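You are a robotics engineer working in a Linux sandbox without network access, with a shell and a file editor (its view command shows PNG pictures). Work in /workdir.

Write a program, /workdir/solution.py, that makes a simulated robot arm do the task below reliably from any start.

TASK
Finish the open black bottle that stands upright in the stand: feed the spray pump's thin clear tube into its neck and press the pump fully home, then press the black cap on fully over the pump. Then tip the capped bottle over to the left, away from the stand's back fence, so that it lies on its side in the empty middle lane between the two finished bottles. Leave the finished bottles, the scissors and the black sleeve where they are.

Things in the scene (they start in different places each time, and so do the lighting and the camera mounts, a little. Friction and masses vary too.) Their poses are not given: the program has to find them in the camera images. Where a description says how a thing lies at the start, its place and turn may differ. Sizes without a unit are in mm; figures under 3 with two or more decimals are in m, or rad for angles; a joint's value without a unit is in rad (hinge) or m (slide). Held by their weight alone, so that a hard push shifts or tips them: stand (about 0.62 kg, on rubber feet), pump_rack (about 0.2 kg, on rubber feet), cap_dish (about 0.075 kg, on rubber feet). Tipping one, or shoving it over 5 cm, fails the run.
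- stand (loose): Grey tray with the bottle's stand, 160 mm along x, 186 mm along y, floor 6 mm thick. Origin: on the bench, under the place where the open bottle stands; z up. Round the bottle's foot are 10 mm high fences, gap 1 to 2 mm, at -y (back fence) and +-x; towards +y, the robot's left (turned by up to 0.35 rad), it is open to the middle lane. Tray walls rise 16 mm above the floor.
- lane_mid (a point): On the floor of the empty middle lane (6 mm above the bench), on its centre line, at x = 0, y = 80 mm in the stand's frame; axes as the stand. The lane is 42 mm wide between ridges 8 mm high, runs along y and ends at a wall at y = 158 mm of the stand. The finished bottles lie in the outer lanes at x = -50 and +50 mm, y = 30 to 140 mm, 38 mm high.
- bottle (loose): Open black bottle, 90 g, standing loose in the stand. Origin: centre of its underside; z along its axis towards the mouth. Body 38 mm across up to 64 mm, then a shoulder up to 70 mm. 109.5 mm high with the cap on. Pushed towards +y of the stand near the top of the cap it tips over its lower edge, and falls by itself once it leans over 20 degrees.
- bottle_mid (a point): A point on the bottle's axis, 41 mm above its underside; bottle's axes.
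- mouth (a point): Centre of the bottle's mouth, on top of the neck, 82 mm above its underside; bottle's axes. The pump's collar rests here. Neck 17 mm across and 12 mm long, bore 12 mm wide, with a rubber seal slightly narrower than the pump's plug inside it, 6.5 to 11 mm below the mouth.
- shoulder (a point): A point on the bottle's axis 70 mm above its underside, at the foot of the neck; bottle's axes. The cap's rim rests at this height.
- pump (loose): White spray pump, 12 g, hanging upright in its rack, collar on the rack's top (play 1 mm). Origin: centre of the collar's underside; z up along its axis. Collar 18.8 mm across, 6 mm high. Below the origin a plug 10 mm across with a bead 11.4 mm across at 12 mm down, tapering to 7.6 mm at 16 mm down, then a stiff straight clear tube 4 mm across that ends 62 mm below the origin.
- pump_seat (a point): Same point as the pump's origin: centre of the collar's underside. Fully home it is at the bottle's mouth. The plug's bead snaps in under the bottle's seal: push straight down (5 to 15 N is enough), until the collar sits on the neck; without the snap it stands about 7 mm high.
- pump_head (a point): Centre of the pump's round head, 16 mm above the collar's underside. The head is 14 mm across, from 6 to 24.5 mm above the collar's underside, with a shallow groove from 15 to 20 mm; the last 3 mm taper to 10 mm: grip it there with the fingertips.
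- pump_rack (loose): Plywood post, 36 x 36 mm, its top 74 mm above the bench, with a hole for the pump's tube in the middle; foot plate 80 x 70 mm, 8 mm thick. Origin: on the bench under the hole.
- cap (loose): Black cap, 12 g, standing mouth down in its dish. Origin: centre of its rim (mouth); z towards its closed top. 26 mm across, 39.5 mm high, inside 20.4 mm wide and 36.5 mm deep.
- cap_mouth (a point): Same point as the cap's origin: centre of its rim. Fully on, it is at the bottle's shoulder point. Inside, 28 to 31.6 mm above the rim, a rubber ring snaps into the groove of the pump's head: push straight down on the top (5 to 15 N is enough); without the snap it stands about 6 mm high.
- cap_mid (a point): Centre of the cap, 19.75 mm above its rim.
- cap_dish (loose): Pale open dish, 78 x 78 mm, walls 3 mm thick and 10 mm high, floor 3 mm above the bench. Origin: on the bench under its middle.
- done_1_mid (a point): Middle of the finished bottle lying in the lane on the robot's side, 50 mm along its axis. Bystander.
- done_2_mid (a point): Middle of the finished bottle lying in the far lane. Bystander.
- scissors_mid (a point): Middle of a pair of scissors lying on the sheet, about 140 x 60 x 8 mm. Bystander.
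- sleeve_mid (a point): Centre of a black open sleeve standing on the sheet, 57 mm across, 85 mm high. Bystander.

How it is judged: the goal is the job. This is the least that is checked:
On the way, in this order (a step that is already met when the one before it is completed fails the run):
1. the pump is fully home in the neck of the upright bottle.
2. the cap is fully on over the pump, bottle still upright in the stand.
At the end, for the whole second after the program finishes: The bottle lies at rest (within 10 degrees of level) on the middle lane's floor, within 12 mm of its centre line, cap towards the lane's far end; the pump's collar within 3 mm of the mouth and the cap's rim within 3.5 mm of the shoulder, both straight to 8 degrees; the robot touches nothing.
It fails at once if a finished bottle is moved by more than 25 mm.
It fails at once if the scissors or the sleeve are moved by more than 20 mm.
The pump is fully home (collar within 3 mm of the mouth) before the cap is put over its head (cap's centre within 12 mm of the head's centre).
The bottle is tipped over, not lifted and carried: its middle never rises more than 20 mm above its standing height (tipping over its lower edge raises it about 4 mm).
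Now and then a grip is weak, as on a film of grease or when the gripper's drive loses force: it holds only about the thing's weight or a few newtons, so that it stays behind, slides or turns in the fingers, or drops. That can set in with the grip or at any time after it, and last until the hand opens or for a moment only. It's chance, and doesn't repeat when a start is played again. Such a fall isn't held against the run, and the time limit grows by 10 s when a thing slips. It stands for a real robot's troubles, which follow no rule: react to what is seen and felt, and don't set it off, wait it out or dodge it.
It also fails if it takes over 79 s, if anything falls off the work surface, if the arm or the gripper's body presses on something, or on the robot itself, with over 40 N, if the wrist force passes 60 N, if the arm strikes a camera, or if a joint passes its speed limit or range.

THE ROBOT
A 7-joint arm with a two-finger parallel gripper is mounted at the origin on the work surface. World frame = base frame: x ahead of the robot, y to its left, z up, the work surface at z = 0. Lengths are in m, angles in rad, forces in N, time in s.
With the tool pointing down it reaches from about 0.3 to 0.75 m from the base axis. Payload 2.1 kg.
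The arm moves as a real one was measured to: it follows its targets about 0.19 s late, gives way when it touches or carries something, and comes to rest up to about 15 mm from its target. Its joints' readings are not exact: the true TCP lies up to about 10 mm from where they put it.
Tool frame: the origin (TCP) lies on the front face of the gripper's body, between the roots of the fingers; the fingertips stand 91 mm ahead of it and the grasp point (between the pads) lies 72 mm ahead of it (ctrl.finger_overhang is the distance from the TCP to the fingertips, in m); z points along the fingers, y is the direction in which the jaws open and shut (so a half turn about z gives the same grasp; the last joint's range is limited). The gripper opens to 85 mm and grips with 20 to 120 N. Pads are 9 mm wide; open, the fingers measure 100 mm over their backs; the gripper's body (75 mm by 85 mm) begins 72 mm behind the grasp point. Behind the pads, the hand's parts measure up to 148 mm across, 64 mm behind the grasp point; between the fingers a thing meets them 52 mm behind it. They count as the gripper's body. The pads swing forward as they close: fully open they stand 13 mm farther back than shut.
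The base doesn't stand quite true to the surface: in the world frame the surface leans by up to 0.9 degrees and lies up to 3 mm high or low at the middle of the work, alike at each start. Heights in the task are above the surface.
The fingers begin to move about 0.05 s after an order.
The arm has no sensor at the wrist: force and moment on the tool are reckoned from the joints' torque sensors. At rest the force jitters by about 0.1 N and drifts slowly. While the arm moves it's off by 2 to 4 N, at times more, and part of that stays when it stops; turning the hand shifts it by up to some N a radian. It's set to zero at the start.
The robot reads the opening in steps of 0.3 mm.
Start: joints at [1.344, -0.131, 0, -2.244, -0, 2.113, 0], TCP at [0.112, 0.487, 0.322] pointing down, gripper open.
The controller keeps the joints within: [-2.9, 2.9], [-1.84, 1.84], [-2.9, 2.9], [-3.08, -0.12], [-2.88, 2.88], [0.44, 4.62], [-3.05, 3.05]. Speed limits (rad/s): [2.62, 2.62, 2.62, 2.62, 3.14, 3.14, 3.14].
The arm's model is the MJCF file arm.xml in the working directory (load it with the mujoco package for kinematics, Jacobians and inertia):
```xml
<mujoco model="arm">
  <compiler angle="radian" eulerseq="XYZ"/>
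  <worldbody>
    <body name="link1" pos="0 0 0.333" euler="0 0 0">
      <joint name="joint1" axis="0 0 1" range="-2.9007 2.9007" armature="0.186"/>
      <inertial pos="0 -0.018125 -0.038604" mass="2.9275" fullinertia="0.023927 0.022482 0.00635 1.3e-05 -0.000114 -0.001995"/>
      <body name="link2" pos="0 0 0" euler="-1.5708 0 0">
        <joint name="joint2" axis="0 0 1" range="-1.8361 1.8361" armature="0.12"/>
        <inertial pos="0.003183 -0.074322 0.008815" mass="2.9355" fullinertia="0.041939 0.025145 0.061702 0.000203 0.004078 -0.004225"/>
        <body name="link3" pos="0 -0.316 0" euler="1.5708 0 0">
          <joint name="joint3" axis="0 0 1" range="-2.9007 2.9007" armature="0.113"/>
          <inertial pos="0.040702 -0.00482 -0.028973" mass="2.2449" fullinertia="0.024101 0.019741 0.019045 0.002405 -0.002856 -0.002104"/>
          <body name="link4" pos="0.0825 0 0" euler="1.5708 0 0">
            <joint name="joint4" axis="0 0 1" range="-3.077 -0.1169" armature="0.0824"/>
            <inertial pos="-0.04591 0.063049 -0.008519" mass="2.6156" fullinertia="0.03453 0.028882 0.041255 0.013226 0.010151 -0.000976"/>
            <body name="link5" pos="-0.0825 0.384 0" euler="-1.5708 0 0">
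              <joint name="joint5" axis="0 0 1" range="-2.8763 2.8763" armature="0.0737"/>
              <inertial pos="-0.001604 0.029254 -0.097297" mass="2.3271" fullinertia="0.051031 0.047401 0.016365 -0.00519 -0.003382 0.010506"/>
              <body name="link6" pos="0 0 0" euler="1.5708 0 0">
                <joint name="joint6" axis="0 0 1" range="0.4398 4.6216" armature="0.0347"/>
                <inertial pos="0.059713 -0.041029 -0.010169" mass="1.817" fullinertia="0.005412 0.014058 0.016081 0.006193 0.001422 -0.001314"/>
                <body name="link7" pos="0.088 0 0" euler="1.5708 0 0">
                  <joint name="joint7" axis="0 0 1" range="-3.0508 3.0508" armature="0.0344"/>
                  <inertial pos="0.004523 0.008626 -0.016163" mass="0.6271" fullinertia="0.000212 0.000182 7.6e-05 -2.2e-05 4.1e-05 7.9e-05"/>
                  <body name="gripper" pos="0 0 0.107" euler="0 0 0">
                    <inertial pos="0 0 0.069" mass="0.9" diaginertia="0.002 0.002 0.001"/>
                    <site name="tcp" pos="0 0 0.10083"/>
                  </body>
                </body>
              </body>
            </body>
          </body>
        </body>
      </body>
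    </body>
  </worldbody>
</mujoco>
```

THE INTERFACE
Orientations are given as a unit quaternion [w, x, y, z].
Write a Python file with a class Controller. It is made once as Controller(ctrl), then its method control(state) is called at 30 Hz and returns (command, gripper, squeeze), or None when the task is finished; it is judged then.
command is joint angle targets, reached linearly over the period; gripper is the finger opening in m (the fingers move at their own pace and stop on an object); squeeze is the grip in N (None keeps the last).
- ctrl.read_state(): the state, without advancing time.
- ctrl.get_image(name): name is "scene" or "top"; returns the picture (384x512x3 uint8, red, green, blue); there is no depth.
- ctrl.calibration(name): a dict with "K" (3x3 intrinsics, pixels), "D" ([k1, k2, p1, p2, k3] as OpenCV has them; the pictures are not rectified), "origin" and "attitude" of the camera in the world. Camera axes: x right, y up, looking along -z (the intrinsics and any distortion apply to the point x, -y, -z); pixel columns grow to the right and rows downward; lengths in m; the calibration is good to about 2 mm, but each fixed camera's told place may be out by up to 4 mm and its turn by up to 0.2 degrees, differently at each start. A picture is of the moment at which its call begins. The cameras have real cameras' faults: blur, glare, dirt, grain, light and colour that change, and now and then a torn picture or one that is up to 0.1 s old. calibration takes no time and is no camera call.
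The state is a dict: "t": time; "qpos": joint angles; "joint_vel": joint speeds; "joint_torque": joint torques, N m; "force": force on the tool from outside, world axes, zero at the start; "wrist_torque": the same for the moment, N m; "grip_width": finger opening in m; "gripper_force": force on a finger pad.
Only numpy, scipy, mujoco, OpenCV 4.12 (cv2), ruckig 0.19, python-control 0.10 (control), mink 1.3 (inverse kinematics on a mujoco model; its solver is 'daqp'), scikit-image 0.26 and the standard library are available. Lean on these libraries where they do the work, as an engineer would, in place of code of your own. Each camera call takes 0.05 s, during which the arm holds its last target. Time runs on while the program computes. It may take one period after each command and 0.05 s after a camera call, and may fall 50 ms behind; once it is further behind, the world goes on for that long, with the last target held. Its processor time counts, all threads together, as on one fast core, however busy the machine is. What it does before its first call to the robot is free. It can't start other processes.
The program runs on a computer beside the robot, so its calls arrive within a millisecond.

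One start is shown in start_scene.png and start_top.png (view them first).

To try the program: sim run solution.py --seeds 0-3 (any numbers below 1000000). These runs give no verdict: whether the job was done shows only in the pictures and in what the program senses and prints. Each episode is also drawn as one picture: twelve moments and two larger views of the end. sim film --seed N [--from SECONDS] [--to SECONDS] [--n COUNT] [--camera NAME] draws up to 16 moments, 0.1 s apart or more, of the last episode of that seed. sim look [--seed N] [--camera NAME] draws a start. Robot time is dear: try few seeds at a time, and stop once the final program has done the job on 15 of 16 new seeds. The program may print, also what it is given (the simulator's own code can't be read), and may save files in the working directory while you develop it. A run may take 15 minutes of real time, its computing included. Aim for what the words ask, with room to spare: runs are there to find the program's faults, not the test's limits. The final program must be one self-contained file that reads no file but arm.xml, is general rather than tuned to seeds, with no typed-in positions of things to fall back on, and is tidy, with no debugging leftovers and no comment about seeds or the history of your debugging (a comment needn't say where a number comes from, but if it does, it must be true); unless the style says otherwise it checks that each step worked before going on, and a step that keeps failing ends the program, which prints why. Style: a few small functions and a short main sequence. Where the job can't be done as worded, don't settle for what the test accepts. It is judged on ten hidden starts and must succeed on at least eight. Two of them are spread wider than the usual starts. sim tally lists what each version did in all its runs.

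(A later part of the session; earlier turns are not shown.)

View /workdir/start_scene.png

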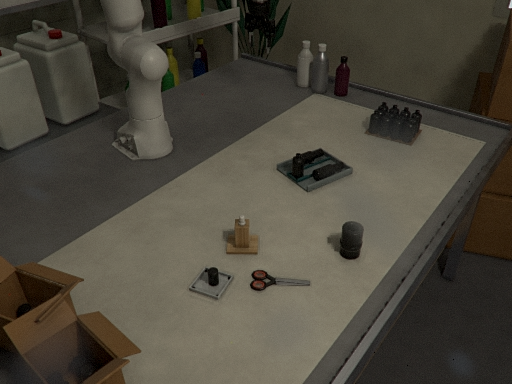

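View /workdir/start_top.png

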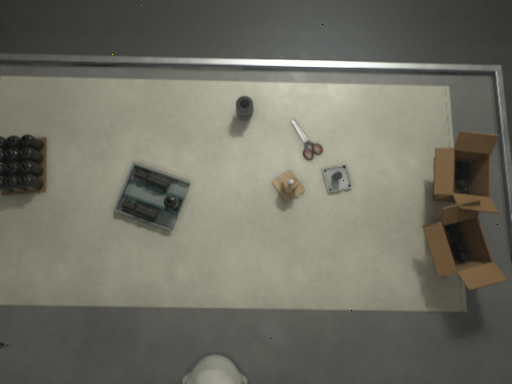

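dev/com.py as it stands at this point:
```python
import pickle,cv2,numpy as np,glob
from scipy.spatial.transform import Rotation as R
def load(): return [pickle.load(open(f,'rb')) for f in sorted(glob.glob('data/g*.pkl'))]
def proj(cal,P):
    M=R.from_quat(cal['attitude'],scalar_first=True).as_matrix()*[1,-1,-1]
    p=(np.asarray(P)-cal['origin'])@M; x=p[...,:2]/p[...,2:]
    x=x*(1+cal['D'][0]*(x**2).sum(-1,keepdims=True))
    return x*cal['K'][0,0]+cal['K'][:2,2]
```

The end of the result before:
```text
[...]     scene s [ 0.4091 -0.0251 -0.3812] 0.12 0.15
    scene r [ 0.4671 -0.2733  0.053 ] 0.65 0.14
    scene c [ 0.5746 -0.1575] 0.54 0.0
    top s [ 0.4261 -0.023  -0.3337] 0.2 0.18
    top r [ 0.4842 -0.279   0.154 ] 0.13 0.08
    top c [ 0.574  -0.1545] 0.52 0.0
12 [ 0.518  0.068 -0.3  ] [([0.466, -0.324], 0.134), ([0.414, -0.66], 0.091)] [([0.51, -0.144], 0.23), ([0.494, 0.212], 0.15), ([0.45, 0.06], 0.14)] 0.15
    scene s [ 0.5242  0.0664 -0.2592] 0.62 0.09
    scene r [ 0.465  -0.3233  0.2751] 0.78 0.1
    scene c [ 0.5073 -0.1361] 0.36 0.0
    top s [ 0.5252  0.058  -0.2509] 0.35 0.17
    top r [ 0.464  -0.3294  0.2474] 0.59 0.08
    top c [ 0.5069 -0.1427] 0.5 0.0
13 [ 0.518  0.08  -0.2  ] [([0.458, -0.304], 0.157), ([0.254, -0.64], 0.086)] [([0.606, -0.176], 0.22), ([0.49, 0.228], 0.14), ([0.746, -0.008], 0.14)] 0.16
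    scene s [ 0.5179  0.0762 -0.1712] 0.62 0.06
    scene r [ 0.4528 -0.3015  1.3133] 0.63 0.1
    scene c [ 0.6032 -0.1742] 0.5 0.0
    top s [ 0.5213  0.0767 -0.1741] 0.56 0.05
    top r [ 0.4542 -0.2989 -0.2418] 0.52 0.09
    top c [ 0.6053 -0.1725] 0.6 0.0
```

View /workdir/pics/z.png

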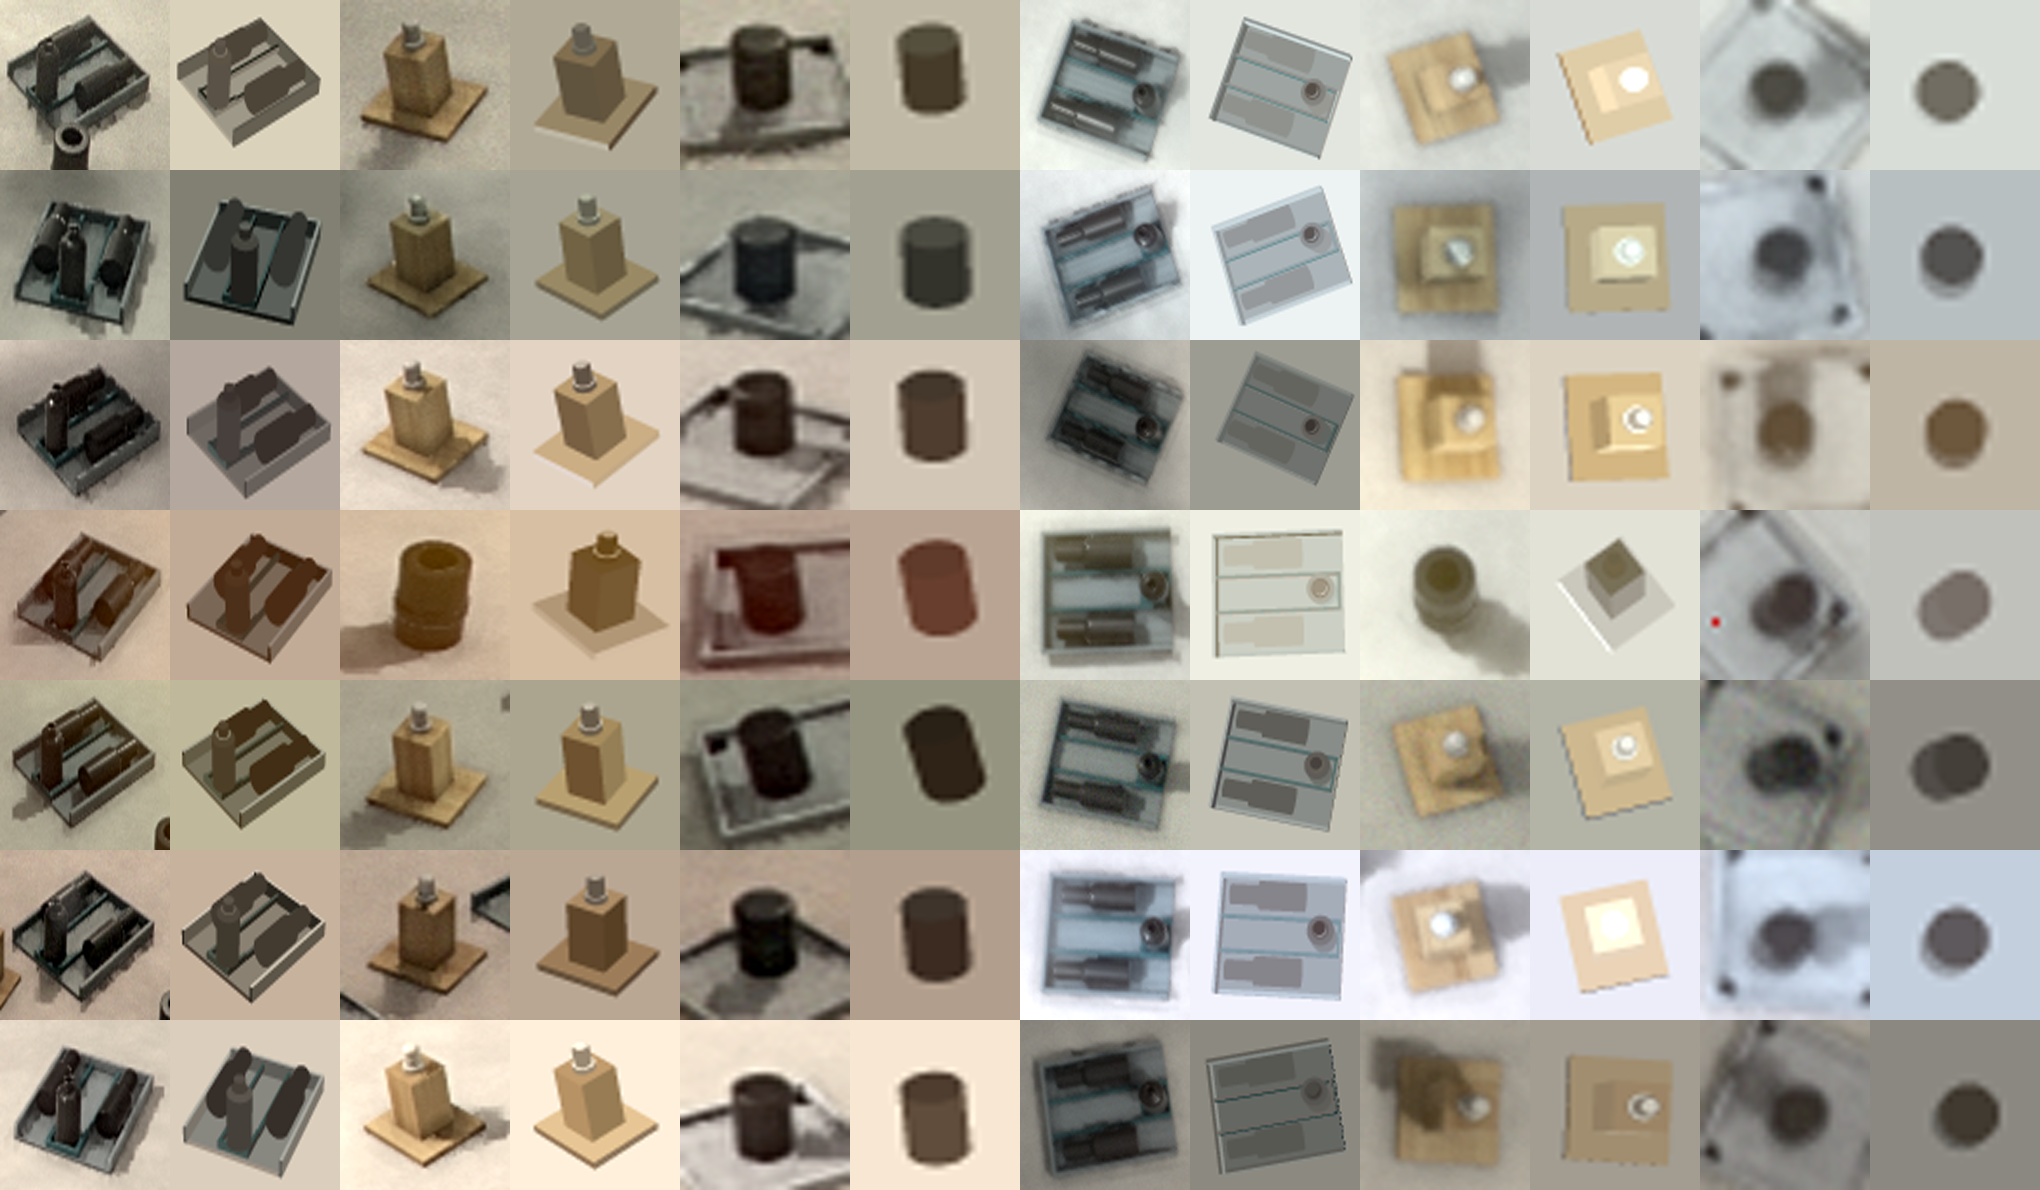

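```bash
cd /workdir; cat > dev/exp1.py <<'E'
import numpy as np, pickle, mujoco, mink
from scipy.spatial.transform import Rotation as Ro
def down(a): return Ro.from_euler('z',a).as_matrix()@np.diag([1.,-1,-1])
class Controller:
    def __init__(s, ctrl):
        s.m=mujoco.MjModel.from_xml_path('arm.xml'); s.cfg=mink.Configuration(s.m); s.me=mink.Configuration(s.m)
        s.task=mink.FrameTask('tcp','site',1,1); s.post=mink.PostureTask(s.m,[1e-3,1e-3,.03,1e-3,1e-3,1e-3,1e-3])
        s.c=ctrl; s.st=ctrl.read_state(); s.cfg.update(s.st['qpos']); s.post.set_target(s.st['qpos'])
        s.p=s.fk(s.st['qpos']); s.a=1.344; s.g=.085; s.log=[]; s.pics=[]; s.I=np.zeros(7); s.ki=0
        s.gen=s.main()
    def fk(s,q):
        s.me.update(q); return s.me.get_transform_frame_to_world('tcp','site').translation()-[0,0,.0906]
    def step(s):
        s.task.set_target(mink.SE3.from_rotation_and_translation(mink.SO3.from_matrix(down(s.a)),s.p+[0,0,.0906]))
        for _ in range(2): s.cfg.integrate_inplace(mink.solve_ik(s.cfg,[s.task,s.post],1.,'daqp',1e-6),1.)
        s.I+=s.ki*(s.cfg.q-s.st['qpos'])/30
        s.log.append(dict(s.st,qd=s.cfg.q.copy(),I=s.I.copy(),pd=s.p.copy(),p=s.fk(s.st['qpos'])))
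        yield s.cfg.q+s.I,s.g,20
    def move(s,p,a,T):
        p0,a0=s.p.copy(),s.a; n=int(T*30)
        for i in range(1,n+1):
            u=i/n; u=u**3*(10-15*u+6*u*u); s.p=p0+u*(np.array(p)-p0); s.a=a0+u*(a-a0); yield from s.step()
    def wait(s,T,ki=0):
        s.ki=ki
        for i in range(int(T*30)): yield from s.step()
        s.ki=0
    def snap(s):
        s.pics.append(dict(st=s.c.read_state(),**{n:[s.c.get_image(n) for _ in range(3)] for n in('scene','top')}))
    def main(s):
        s.snap()
        yield from s.move([.45,.1,.2],0,2.5)
        yield from s.move([.422,-.246,.125],-.75,2)
        yield from s.wait(1); yield from s.wait(2,2); s.snap()
        for g in (.04,0):
            s.g=g; yield from s.wait(.8); s.snap()
        for d in ([.002,0,0],[0,.002,0],[0,0,.002],[-.002,-.002,-.002]):
            yield from s.move(s.p+d,s.a,.2); yield from s.wait(.8)
        yield from s.move(s.p+[0,0,.04],s.a,2);yield from s.wait(.5)
        yield from s.move(s.p-[0,0,.04],s.a,2);yield from s.wait(.5)
        yield from s.move([.532,.144,.125],-.75,2)
        yield from s.wait(.5); yield from s.wait(1.5,4); s.snap()
        s.g=.04; yield from s.wait(.8); s.snap()
        yield from s.move([.532,.144,.125],.8,1.5)
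        yield from s.wait(.5); yield from s.wait(1.5,4); s.snap()
        pickle.dump(dict(log=s.log,pics=s.pics,cal={n:s.c.calibration(n) for n in('scene','top')}),open('data/e1.pkl','wb'))
    def control(s,st):
        s.st=st; return next(s.gen,None)
E
sim run dev/exp1.py --seeds 1; python -c "import matplotlib; print(matplotlib.__version__)"
cat > dev/p1.py <<'E'
from com import *
d=pickle.load(open('data/e1.pkl','rb')); L=d['log']
np.set_printoptions(precision=2,suppress=True,linewidth=200)
for l in L[::6]: print('%.2f'%l['t'],(l['pd']*1e3).round(1),(l['p']-l['pd'])*1e3,l['force'],(l['qpos']-l['qd']-l['I'])*1e3)
rows=[]
for n in('scene','top'):
    r=[]
    for p in d['pics'][1:]:
        l=min(L,key=lambda l:abs(l['t']-p['st']['t'])); c=proj(d['cal'][n],l['p']); x,y=c.astype(int)
        im=np.pad(np.median(p[n],0).astype(np.uint8),((100,100),(100,100),(0,0)))[y+30:y+130,x+65:x+135]
        r.append(cv2.resize(cv2.convertScaleAbs(im,alpha=1.4),None,fx=5,fy=5,interpolation=cv2.INTER_CUBIC))
    rows.append(np.hstack(r))
cv2.imwrite('pics/z.png',np.vstack(rows)[...,::-1])
E
python dev/p1.py
```

View /workdir/pics/z.png

```text
seed 1: ran (29.8 s)
  peaks (forces smoothed over 0.04 s; joint_speed as a share of its limit): {'wrist_N': 1.07, 'joint_speed': 0.59}
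seed 1 drawn, picture: /workdir/pics/film_15_1.png
1 run
3.11.2
0.00 [112.4 486.9 231.2] [-0.01  0.01  0.  ] [0. 0. 0.] [ 0.02  0.25  0.    0.39  0.01 -0.58 -0.04]
0.50 [114.7 484.2 231. ] [-2.37  2.73  0.24] [0.06 0.   0.16] [ 5.87  6.23 -0.    7.64  0.03 -1.82 -3.59]
0.70 [125.7 471.6 230. ] [-12.18  14.29   0.28] [-0.89  0.61  0.07] [ 30.92  33.43   0.05  37.92   0.02  -7.03 -19.42]
0.90 [148.5 445.5 227.9] [-24.1   32.6   -1.67] [-1.95  3.29  0.66] [ 67.2   81.08   0.    84.9    0.05 -15.71 -39.58]
1.10 [183.2 405.7 224.7] [-34.7   50.03  -1.73] [-1.37  1.67 -0.08] [110.76 117.35  -1.66 120.24   0.07 -24.52 -51.11]
1.30 [227.4 355.1 220.6] [-42.34  62.29   0.36] [-2.17  2.78  2.01] [157.34 123.96  -5.31 126.95   0.14 -31.37 -51.27]
1.50 [277.  298.3 216. ] [-46.5   67.31   2.4 ] [-2.13  1.51  0.62] [194.85  95.25  -9.63 100.82   0.27 -37.12 -43.79]
1.70 [326.9 241.  211.4] [-47.32  65.02   3.49] [-2.56  1.01 -0.05] [206.91  38.72 -12.9   50.64   0.35 -40.18 -39.53]
1.90 [372.3 189.  207.2] [-45.06  56.47   3.94] [-1.93  0.48  0.15] [186.08 -20.44 -13.76  -2.47   0.45 -39.53 -44.21]
2.10 [408.9 147.2 203.8] [-41.83  41.9    4.71] [-3.73  1.28 -0.95] [142.4  -69.71 -13.68 -49.43   0.4  -30.34 -51.61]
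2.30 [433.7 118.6 201.5] [-35.94  25.63   2.9 ] [-4.87  2.43 -0.11] [ 93.31 -84.02 -13.67 -72.24   0.37 -16.38 -51.53]
2.50 [446.5 104.  200.3] [-24.19  11.45   1.25] [-5.81  2.3  -0.75] [ 50.59 -62.18 -13.56 -57.76   0.31  -9.48 -41.74]
2.70 [449.9 100.1 200. ] [-12.63   0.62  -0.97] [-5.64  2.35 -0.23] [ 20.27 -31.03 -13.61 -32.39   0.29  -7.45 -28.91]
2.90 [449.9  99.1 199.8] [-7.03 -1.9  -2.03] [-6.54  2.59 -0.64] [ 12.07 -13.38 -13.55 -16.72   0.34  -8.02 -20.11]
3.10 [449.   87.7 197.3] [-5.35  9.32  0.34] [-7.25  2.91 -0.24] [ 35.06  -4.72 -13.38  -1.09   0.36 -15.14 -15.79]
3.30 [446.6  57.8 190.9] [-1.26 30.77  6.65] [-5.67  3.46  0.01] [ 80.14   7.93 -13.23  29.75   0.4  -33.71 -12.31]
3.50 [442.7   9.5 180.4] [ 4.24 51.5  12.09] [-3.33  4.68 -0.85] [126.62  14.88 -13.18  53.47   0.47 -54.38  -9.21]
3.70 [437.7 -51.4 167.2] [ 7.16 64.94 14.06] [-4.47  3.88 -1.76] [159.5   -0.66 -13.01  44.59   0.47 -63.7   -2.87]
3.90 [ 432.5 -115.7  153.2] [ 5.91 68.73 16.53] [-5.4   3.88  1.59] [166.63 -41.79 -12.85   8.52   0.4  -65.44   2.26]
4.10 [ 427.9 -173.4  140.7] [ 2.48 62.76 16.89] [-4.59  4.82 -1.24] [145.27 -76.48 -12.66 -30.86   0.28 -55.45   0.93]
4.30 [ 424.4 -216.   131.5] [-4.42 49.07 11.72] [-6.06  4.77  0.5 ] [104.46 -86.88 -12.6  -62.46   0.16 -32.09  -5.54]
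4.50 [ 422.5 -239.4  126.4] [-7.75 29.59  6.85] [-4.93  2.84  0.29] [ 59.34 -66.8  -12.51 -57.02   0.1  -17.64 -11.44]
4.70 [ 422.  -245.9  125. ] [-8.3  10.91  1.92] [-6.44  4.25  0.28] [ 23.33 -33.77 -12.47 -32.81   0.02 -11.1  -13.45]
4.90 [ 422. -246.  125.] [-7.22  2.9  -0.94] [-5.79  4.85  1.89] [ 10.06 -13.9  -12.51 -16.74   0.03  -9.82 -13.44]
5.10 [ 422. -246.  125.] [-6.12  2.72 -1.04] [-6.03  4.61  1.38] [  9.97 -11.01 -11.57 -13.57   0.04  -9.83 -13.47]
5.30 [ 422. -246.  125.] [-5.91  2.82 -0.92] [-6.04  4.49  1.73] [ 10.   -10.99 -11.19 -13.26   0.05  -9.83 -13.45]
5.50 [ 422. -246.  125.] [-5.93  2.81 -0.93] [-6.07  4.46  1.75] [  9.97 -11.   -11.21 -13.28   0.05  -9.86 -13.49]
5.70 [ 422. -246.  125.] [-5.92  2.79 -0.92] [-6.08  4.53  1.76] [  9.94 -10.99 -11.21 -13.25   0.03  -9.82 -13.46]
5.90 [ 422. -246.  125.] [-5.92  2.79 -0.91] [-6.2   4.61  1.8 ] [ 12.59 -13.93 -14.19 -16.78   0.06 -12.47 -17.04]
6.10 [ 422. -246.  125.] [-4.89  2.62 -0.24] [-6.63  4.47  1.32] [ 16.56 -18.   -17.76 -20.     0.07 -15.12 -19.4 ]
6.30 [ 422. -246.  125.] [-2.78  2.05  0.45] [-8.02  4.62  0.52] [ 17.94 -19.21 -17.83 -19.59   0.09 -14.9  -17.64]
6.50 [ 422. -246.  125.] [-1.26  1.08  0.31] [-7.81  4.5   0.66] [ 16.81 -17.43 -16.52 -17.68   0.1  -13.72 -15.99]
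6.70 [ 422. -246.  125.] [-0.44  0.29 -0.07] [-7.51  5.    0.99] [ 15.23 -14.94 -15.39 -15.79   0.12 -12.71 -15.04]
6.90 [ 422. -246.  125.] [-0.   -0.03 -0.23] [-7.26  5.24  0.85] [ 14.29 -13.28 -14.56 -14.48   0.1  -12.27 -14.43]
7.10 [ 422. -246.  125.] [ 0.16 -0.12 -0.15] [-7.01  5.05  0.89] [ 13.86 -12.73 -14.14 -13.84   0.16 -12.18 -14.09]
7.30 [ 422. -246.  125.] [ 0.19 -0.08 -0.17] [-7.17  5.06  0.81] [ 13.75 -12.29 -13.91 -13.54   0.15 -12.16 -13.95]
7.50 [ 422. -246.  125.] [ 0.2  -0.08 -0.16] [-7.17  5.17  1.08] [ 13.7  -11.91 -13.84 -13.2    0.16 -12.15 -13.84]
7.70 [ 422. -246.  125.] [ 0.2  -0.09 -0.15] [-7.06  4.98  0.98] [ 13.61 -11.51 -13.76 -12.85   0.19 -12.19 -13.77]
8.20 [ 422. -246.  125.] [ 0.23 -0.08 -0.14] [-6.92  5.05  0.7 ] [ 13.66 -11.38 -13.75 -12.73   0.21 -12.14 -13.76]
8.40 [ 422. -246.  125.] [ 0.21 -0.12 -0.12] [-6.97  5.02  0.98] [ 13.6  -11.43 -13.77 -12.75   0.19 -12.13 -13.77]
8.60 [ 422. -246.  125.] [ 0.22 -0.13 -0.13] [-7.18  5.08  1.  ] [ 13.62 -11.39 -13.8  -12.72   0.19 -12.11 -13.78]
8.80 [ 422. -246.  125.] [ 0.22 -0.1  -0.14] [-7.29  5.    0.92] [ 13.59 -11.39 -13.71 -12.73   0.18 -12.14 -13.79]
9.30 [ 422. -246.  125.] [ 0.23 -0.1  -0.14] [-7.14  5.01  1.12] [ 13.61 -11.36 -13.73 -12.72   0.22 -12.1  -13.78]
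9.50 [ 422. -246.  125.] [ 0.22 -0.12 -0.14] [-7.14  5.06  1.05] [ 13.6  -11.38 -13.77 -12.74   0.22 -12.09 -13.76]
9.70 [ 422. -246.  125.] [ 0.24 -0.11 -0.12] [-7.19  5.03  1.16] [ 13.62 -11.4  -13.74 -12.69   0.18 -12.11 -13.72]
9.90 [ 422. -246.  125.] [ 0.22 -0.12 -0.12] [-7.19  4.94  1.23] [ 13.59 -11.41 -13.76 -12.71   0.21 -12.15 -13.76]
10.40 [ 423.6 -246.   125. ] [-1.35 -0.11 -0.14] [-7.14  5.12  1.14] [ 11.98 -15.04 -13.75 -17.29   0.2  -11.21 -15.37]
10.60 [ 424. -246.  125.] [-1.13 -0.13  0.15] [-6.89  4.94  0.68] [ 11.53 -15.37 -13.11 -17.05   0.19 -10.94 -15.07]
10.80 [ 424. -246.  125.] [-0.31 -0.17  0.25] [-7.    4.42  0.72] [ 11.56 -13.82 -12.36 -14.95   0.21 -10.91 -14.41]
11.00 [ 424. -246.  125.] [-0.21 -0.19  0.1 ] [-6.75  4.42  0.6 ] [ 11.58 -13.19 -12.31 -14.56   0.19 -10.93 -14.38]
11.20 [ 424. -246.  125.] [-0.21 -0.23  0.11] [-6.58  4.55  0.63] [ 11.55 -13.16 -12.35 -14.5    0.22 -10.96 -14.37]
11.40 [ 424.  -244.4  125. ] [-0.22 -1.79  0.09] [-6.65  4.55  0.81] [  8.76 -11.02 -12.33 -11.86   0.19 -11.51 -17.18]
11.60 [ 424. -244.  125.] [ 0.06 -1.74  0.1 ] [-6.48  4.33  0.57] [  8.01 -10.47 -11.2  -11.16   0.22 -11.62 -16.39]
11.80 [ 424. -244.  125.] [ 0.38 -1.19  0.11] [-6.53  3.55  0.19] [  7.99 -10.48  -9.89 -11.15   0.2  -11.62 -15.09]
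12.00 [ 424. -244.  125.] [ 0.39 -1.18  0.11] [-6.38  3.31  0.1 ] [  8.01 -10.49  -9.86 -11.15   0.19 -11.62 -14.99]
12.20 [ 424. -244.  125.] [ 0.38 -1.2   0.1 ] [-6.41  3.6  -0.01] [  7.98 -10.48  -9.88 -11.17   0.21 -11.6  -15.02]
12.40 [ 424.  -244.   126.6] [ 0.39 -1.16 -1.48] [-6.46  3.39  0.28] [  8.04  -7.5   -9.86 -12.38   0.18  -7.43 -15.  ]
12.60 [ 424. -244.  127.] [ 0.5  -1.25 -1.78] [-6.58  3.62  0.42] [  7.99  -6.7   -9.87 -12.38   0.2   -6.32 -15.  ]
12.80 [ 424. -244.  127.] [ 0.76 -1.37 -1.51] [-6.74  3.98  0.49] [  8.05  -6.7   -9.86 -11.72   0.19  -6.32 -14.99]
13.00 [ 424. -244.  127.] [ 0.77 -1.38 -1.5 ] [-6.74  3.84  0.37] [  8.03  -6.7   -9.85 -11.7    0.18  -6.33 -15.03]
13.20 [ 424. -244.  127.] [ 0.77 -1.38 -1.49] [-6.86  3.77  0.43] [  8.04  -6.72  -9.87 -11.69   0.2   -6.34 -15.02]
13.40 [ 422.4 -245.6  125.4] [2.34 0.17 0.1 ] [-6.79  3.92  0.49] [ 12.39  -8.15  -9.86  -8.54   0.23 -10.89 -10.61]
13.60 [ 422. -246.  125.] [2.56 0.27 0.5 ] [-6.41  4.03  0.39] [ 12.8   -8.5   -9.87  -7.72   0.18 -12.12  -9.42]
13.80 [ 422. -246.  125.] [ 2.13 -0.48  0.51] [-5.84  4.63 -0.02] [ 11.03  -8.52  -9.86  -7.72   0.21 -12.09  -9.42]
14.00 [ 422. -246.  125.] [ 2.12 -0.51  0.5 ] [-5.78  4.76 -0.08] [ 10.96  -8.48  -9.85  -7.7    0.23 -12.12  -9.4 ]
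14.20 [ 422. -246.  125.] [ 2.12 -0.51  0.52] [-5.79  4.82 -0.16] [ 10.94  -8.53  -9.85  -7.71   0.21 -12.11  -9.44]
14.40 [ 422.  -246.   125.1] [ 2.1  -0.51  0.4 ] [-5.89  4.76 -0.09] [ 10.94  -8.33  -9.84  -7.83   0.18 -11.82  -9.41]
14.60 [ 422.  -246.   126.4] [ 2.1  -0.53 -0.91] [-5.88  4.72 -0.1 ] [10.94 -5.83 -9.89 -8.8   0.24 -8.35 -9.42]
14.80 [ 422.  -246.   129.9] [ 2.12 -0.52 -4.35] [-5.99  4.83 -0.21] [ 10.95   0.6   -9.86 -11.49   0.25   0.8   -9.43]
15.00 [ 422.  -246.   135.5] [ 2.81 -0.93 -9.19] [-6.18  4.29 -0.51] [ 10.93  10.84  -9.86 -14.22   0.26  15.64  -9.45]
15.20 [ 422.  -246.   142.5] [  5.16  -2.29 -13.54] [-6.63  3.71 -1.14] [ 10.95  23.15  -9.86 -14.1    0.26  34.28  -9.49]
15.40 [ 422.  -246.   149.9] [  6.91  -3.3  -15.85] [-6.01  3.77 -2.25] [ 10.96  29.97  -9.87 -14.16   0.32  46.42  -9.51]
15.60 [ 422.  -246.   156.6] [  7.26  -3.52 -14.85] [-5.99  2.58 -2.7 ] [ 10.9   28.14  -9.84 -13.67   0.35  45.2   -9.53]
15.80 [ 422.  -246.   161.5] [  7.25  -3.52 -12.32] [-6.49  3.42 -2.84] [ 10.94  22.86  -9.88 -12.72   0.37  39.84  -9.54]
16.00 [ 422.  -246.   164.2] [ 7.12 -3.45 -9.65] [-7.47  3.07 -2.51] [ 10.92  17.57  -9.87 -11.24   0.37  33.44  -9.56]
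16.20 [ 422. -246.  165.] [ 7.02 -3.38 -7.44] [-7.69  2.72 -1.98] [10.95 13.52 -9.89 -9.6   0.42 27.82 -9.57]
16.40 [ 422. -246.  165.] [ 6.93 -3.34 -6.62] [-7.38  2.65 -1.97] [10.93 11.95 -9.88 -9.    0.38 25.53 -9.56]
16.60 [ 422. -246.  165.] [ 6.88 -3.29 -6.65] [-7.46  2.83 -1.93] [10.98 11.95 -9.89 -9.01  0.38 25.27 -9.56]
16.80 [ 422. -246.  165.] [ 6.89 -3.31 -6.63] [-7.57  2.78 -1.9 ] [10.92 11.95 -9.85 -8.98  0.35 25.27 -9.54]
17.00 [ 422.  -246.   164.5] [ 6.87 -3.32 -6.09] [-7.49  2.88 -1.69] [10.94 11.07 -9.91 -8.43  0.38 23.84 -9.55]
17.20 [ 422.  -246.   162.1] [ 6.89 -3.29 -3.78] [-7.44  2.73 -1.83] [10.94  7.41 -9.85 -5.96  0.37 17.68 -9.54]
17.40 [ 422.  -246.   157.6] [ 6.87 -3.3   0.78] [-7.52  2.83 -1.69] [10.96  0.01 -9.9  -1.24  0.35  5.53 -9.52]
17.60 [ 422.  -246.   151.1] [ 6.81 -3.28  6.93] [-7.23  2.94 -1.12] [ 10.92 -10.13  -9.88   5.11   0.35 -11.55  -9.51]
17.80 [ 422.  -246.   143.8] [ 5.74 -2.64 10.34] [-6.92  4.02  1.64] [ 10.94 -16.25  -9.87  10.33   0.3  -31.13  -9.48]
18.00 [ 422.  -246.   136.6] [ 4.75 -2.08 10.49] [-6.71  3.95  2.16] [ 10.94 -16.73  -9.9   12.74   0.27 -42.5   -9.46]
18.20 [ 422.  -246.   130.7] [ 4.74 -2.06  8.77] [-5.85  2.71  2.6 ] [ 10.94 -13.68  -9.88  11.97   0.21 -40.29  -9.41]
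18.40 [ 422.  -246.   126.8] [ 4.82 -2.1   6.19] [-6.05  2.61  2.65] [ 10.93  -8.85  -9.86  10.41   0.18 -34.59  -9.41]
18.60 [ 422.  -246.   125.2] [ 4.94 -2.15  3.61] [-6.54  2.78  2.13] [ 10.94  -3.8   -9.84   8.97   0.21 -28.42  -9.41]
18.80 [ 422. -246.  125.] [ 5.06 -2.25  1.97] [-5.83  2.43  1.85] [ 10.92  -0.36  -9.87   8.24   0.21 -24.29  -9.42]
19.00 [ 422. -246.  125.] [ 5.13 -2.28  1.73] [-5.88  2.26  2.11] [ 10.92   0.22  -9.85   8.17   0.21 -23.46  -9.44]
19.20 [ 422. -246.  125.] [ 5.17 -2.28  1.75] [-5.96  2.19  2.17] [ 10.95   0.2   -9.85   8.19   0.18 -23.37  -9.39]
19.40 [ 422.3 -245.   125. ] [ 4.87 -3.34  1.76] [-5.85  2.21  2.07] [  8.81   0.94  -9.89   9.12   0.23 -23.57 -11.57]
19.60 [ 425.9 -232.2  125. ] [  1.29 -15.92   1.67] [-6.05  1.82  2.23] [-17.75   9.36  -9.48  19.36   0.24 -25.57 -38.06]
19.80 [ 435.4 -198.5  125. ] [ -5.3  -41.89   0.24] [-6.85 -0.7   0.34] [-78.44  27.04  -3.65  37.23   0.27 -27.76 -92.15]
20.00 [ 450.8 -144.   125. ] [ -8.53 -65.84  -3.12] [-6.09  0.64 -0.61] [-134.25   40.81    0.24   44.61    0.31  -25.57 -145.23]
20.20 [470.1 -75.3 125. ] [ -9.59 -78.9   -4.57] [-6.47  1.58  0.89] [-169.74   26.2     5.31   22.55    0.29  -19.98 -178.99]
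20.40 [490.6  -2.8 125. ] [-11.92 -79.41  -3.75] [-5.09  1.94 -0.77] [-174.09  -15.64    9.56  -27.46    0.19   -8.54 -182.27]
20.60 [508.9  62.1 125. ] [-18.12 -68.64  -0.55] [-6.42  0.66  0.75] [-146.76  -70.39   11.85  -90.28    0.1     9.13 -154.72]
20.80 [522.5 110.2 125. ] [-17.29 -50.6    3.12] [-5.64  0.99  0.74] [-102.85  -91.79   12.07 -114.07   -0.03   27.69 -110.63]
21.00 [529.9 136.5 125. ] [-11.08 -27.79   1.88] [-4.88  2.9   0.03] [-58.12 -70.96  12.02 -95.1   -0.09  38.06 -64.87]
21.20 [532.  143.9 125. ] [-3.87 -7.28 -0.78] [-3.98  1.86 -1.16] [-23.71 -35.59  12.03 -55.14  -0.12  31.73 -28.86]
21.40 [532. 144. 125.] [ 0.96  0.71 -2.26] [-6.09  2.49  0.22] [-11.92 -14.66  12.03 -29.97  -0.1   25.11 -14.95]
21.60 [532. 144. 125.] [ 2.37  0.35 -2.36] [-6.28  2.9   0.44] [-11.91 -10.83  10.75 -24.66  -0.12  22.65 -14.56]
21.80 [532. 144. 125.] [ 2.5   0.22 -2.2 ] [-6.42  3.09  0.53] [-15.32 -10.59  13.7  -25.49  -0.13  26.49 -14.63]
22.00 [532. 144. 125.] [ 1.93 -0.19 -2.13] [-5.9   3.13 -0.19] [-34.41  -9.43  31.26 -32.18  -0.36  46.15 -15.07]
22.20 [532. 144. 125.] [ 0.71 -0.85 -1.03] [-4.71  3.31 -0.51] [-34.47  -8.16  29.36 -29.08  -0.58  37.66 -15.55]
22.40 [532. 144. 125.] [0.2  0.13 0.34] [-4.59  3.26 -0.44] [-21.59  -6.95  18.09 -21.48  -0.83  22.97 -15.56]
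22.60 [532. 144. 125.] [0.1  0.77 0.57] [-4.79  3.07 -0.11] [-12.18  -5.67  10.86 -16.68  -1.08  15.52 -14.55]
22.80 [532. 144. 125.] [0.13 0.7  0.59] [-4.76  3.09 -0.22] [ -6.13  -4.48   5.77 -12.67  -1.27   9.37 -13.81]
23.00 [532. 144. 125.] [0.11 0.73 0.58] [-4.78  3.01 -0.04] [ -0.03  -3.27   0.86  -8.7   -1.52   3.21 -12.8 ]
23.20 [532. 144. 125.] [0.11 0.7  0.57] [-4.71  3.24  0.  ] [  6.04  -2.01  -4.15  -4.69  -1.76  -2.97 -11.82]
23.70 [532. 144. 125.] [ 0.38 -0.25  0.58] [-4.88  4.14  0.01] [  6.23  -1.59  -5.77  -3.34  -1.81  -4.97 -11.53]
23.90 [532. 144. 125.] [ 0.37 -0.24  0.58] [-4.77  3.94  0.24] [  6.21  -1.61  -5.73  -3.36  -1.82  -4.98 -11.52]
24.10 [532. 144. 125.] [ 0.37 -0.23  0.59] [-4.97  3.85  0.23] [  6.26  -1.63  -5.75  -3.37  -1.81  -4.97 -11.53]
24.30 [532. 144. 125.] [ 0.38 -0.24  0.59] [-4.75  3.98  0.29] [  6.23  -1.61  -5.76  -3.33  -1.82  -4.99 -11.56]
24.80 [532. 144. 125.] [ 0.37 -0.23  0.59] [-4.89  4.14  0.04] [ 6.21 -1.62 -5.71 -3.35 -1.83 -5.   -2.05]
25.00 [532. 144. 125.] [ 0.39 -0.25  0.59] [-4.73  4.05  0.17] [  6.25  -1.62  -5.78  -3.34  -1.83  -4.96 105.96]
25.20 [532. 144. 125.] [ 0.38 -0.23  0.58] [-4.78  4.2   1.18] [  6.3   -1.59  -5.81  -3.34  -1.83  -4.97 278.06]
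25.40 [532. 144. 125.] [ 0.39 -0.24  0.59] [-5.29  2.42 -0.33] [  6.34  -1.61  -5.88  -3.35  -1.8   -4.94 408.24]
25.60 [532. 144. 125.] [ 0.38 -0.23  0.59] [-3.62  1.76 -0.49] [  6.42  -1.62  -5.92  -3.34  -1.78  -4.96 440.73]
25.80 [532. 144. 125.] [ 0.37 -0.26  0.56] [-2.63  1.22 -0.31] [  6.43  -1.58  -5.99  -3.35  -1.76  -5.01 361.4 ]
26.00 [532. 144. 125.] [ 0.38 -0.23  0.6 ] [-0.75 -0.27 -0.26] [  6.51  -1.63  -6.02  -3.35  -1.76  -4.96 208.04]
26.20 [532. 144. 125.] [ 0.38 -0.23  0.58] [-1.83  0.56 -1.55] [ 6.5  -1.6  -6.01 -3.33 -1.74 -4.98 71.97]
26.40 [532. 144. 125.] [ 0.37 -0.23  0.58] [-0.86  0.19 -1.73] [ 6.5  -1.62 -6.01 -3.37 -1.78 -4.96 28.64]
26.60 [532. 144. 125.] [ 0.37 -0.24  0.58] [-0.95 -0.11 -1.67] [ 6.48 -1.61 -6.   -3.37 -1.75 -4.98 20.66]
26.80 [532. 144. 125.] [ 0.38 -0.27  0.6 ] [-1.05 -0.42 -1.43] [ 9.66 -0.84 -9.48 -0.7  -1.91 -9.08 35.97]
27.00 [532. 144. 125.] [ 0.36 -0.16  0.58] [-0.85 -0.26 -2.06] [ 14.51   0.45 -14.45   3.32  -2.07 -15.21  39.91]
27.20 [532. 144. 125.] [0.16 0.55 0.57] [-0.66 -1.13 -1.76] [ 18.87   1.69 -17.19   7.29  -2.23 -21.35  28.12]
27.40 [532. 144. 125.] [0.24 0.83 0.63] [-0.79 -0.81 -2.16] [ 18.68   2.93 -15.52  11.29  -2.4  -26.59  18.33]
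27.60 [532. 144. 125.] [0.86 0.13 0.63] [-1.55 -0.71 -1.79] [ 15.27   4.13 -13.26  14.35  -2.58 -27.18  13.02]
27.80 [532. 144. 125.] [ 0.72 -0.6  -0.16] [-1.34 -0.08 -0.99] [ 12.23   5.34 -12.22  13.82  -2.73 -24.19   7.89]
28.00 [532. 144. 125.] [ 0.29 -0.7  -0.79] [-1.09  0.11 -0.61] [ 10.2    6.58 -11.27  12.26  -2.92 -21.52   2.74]
```

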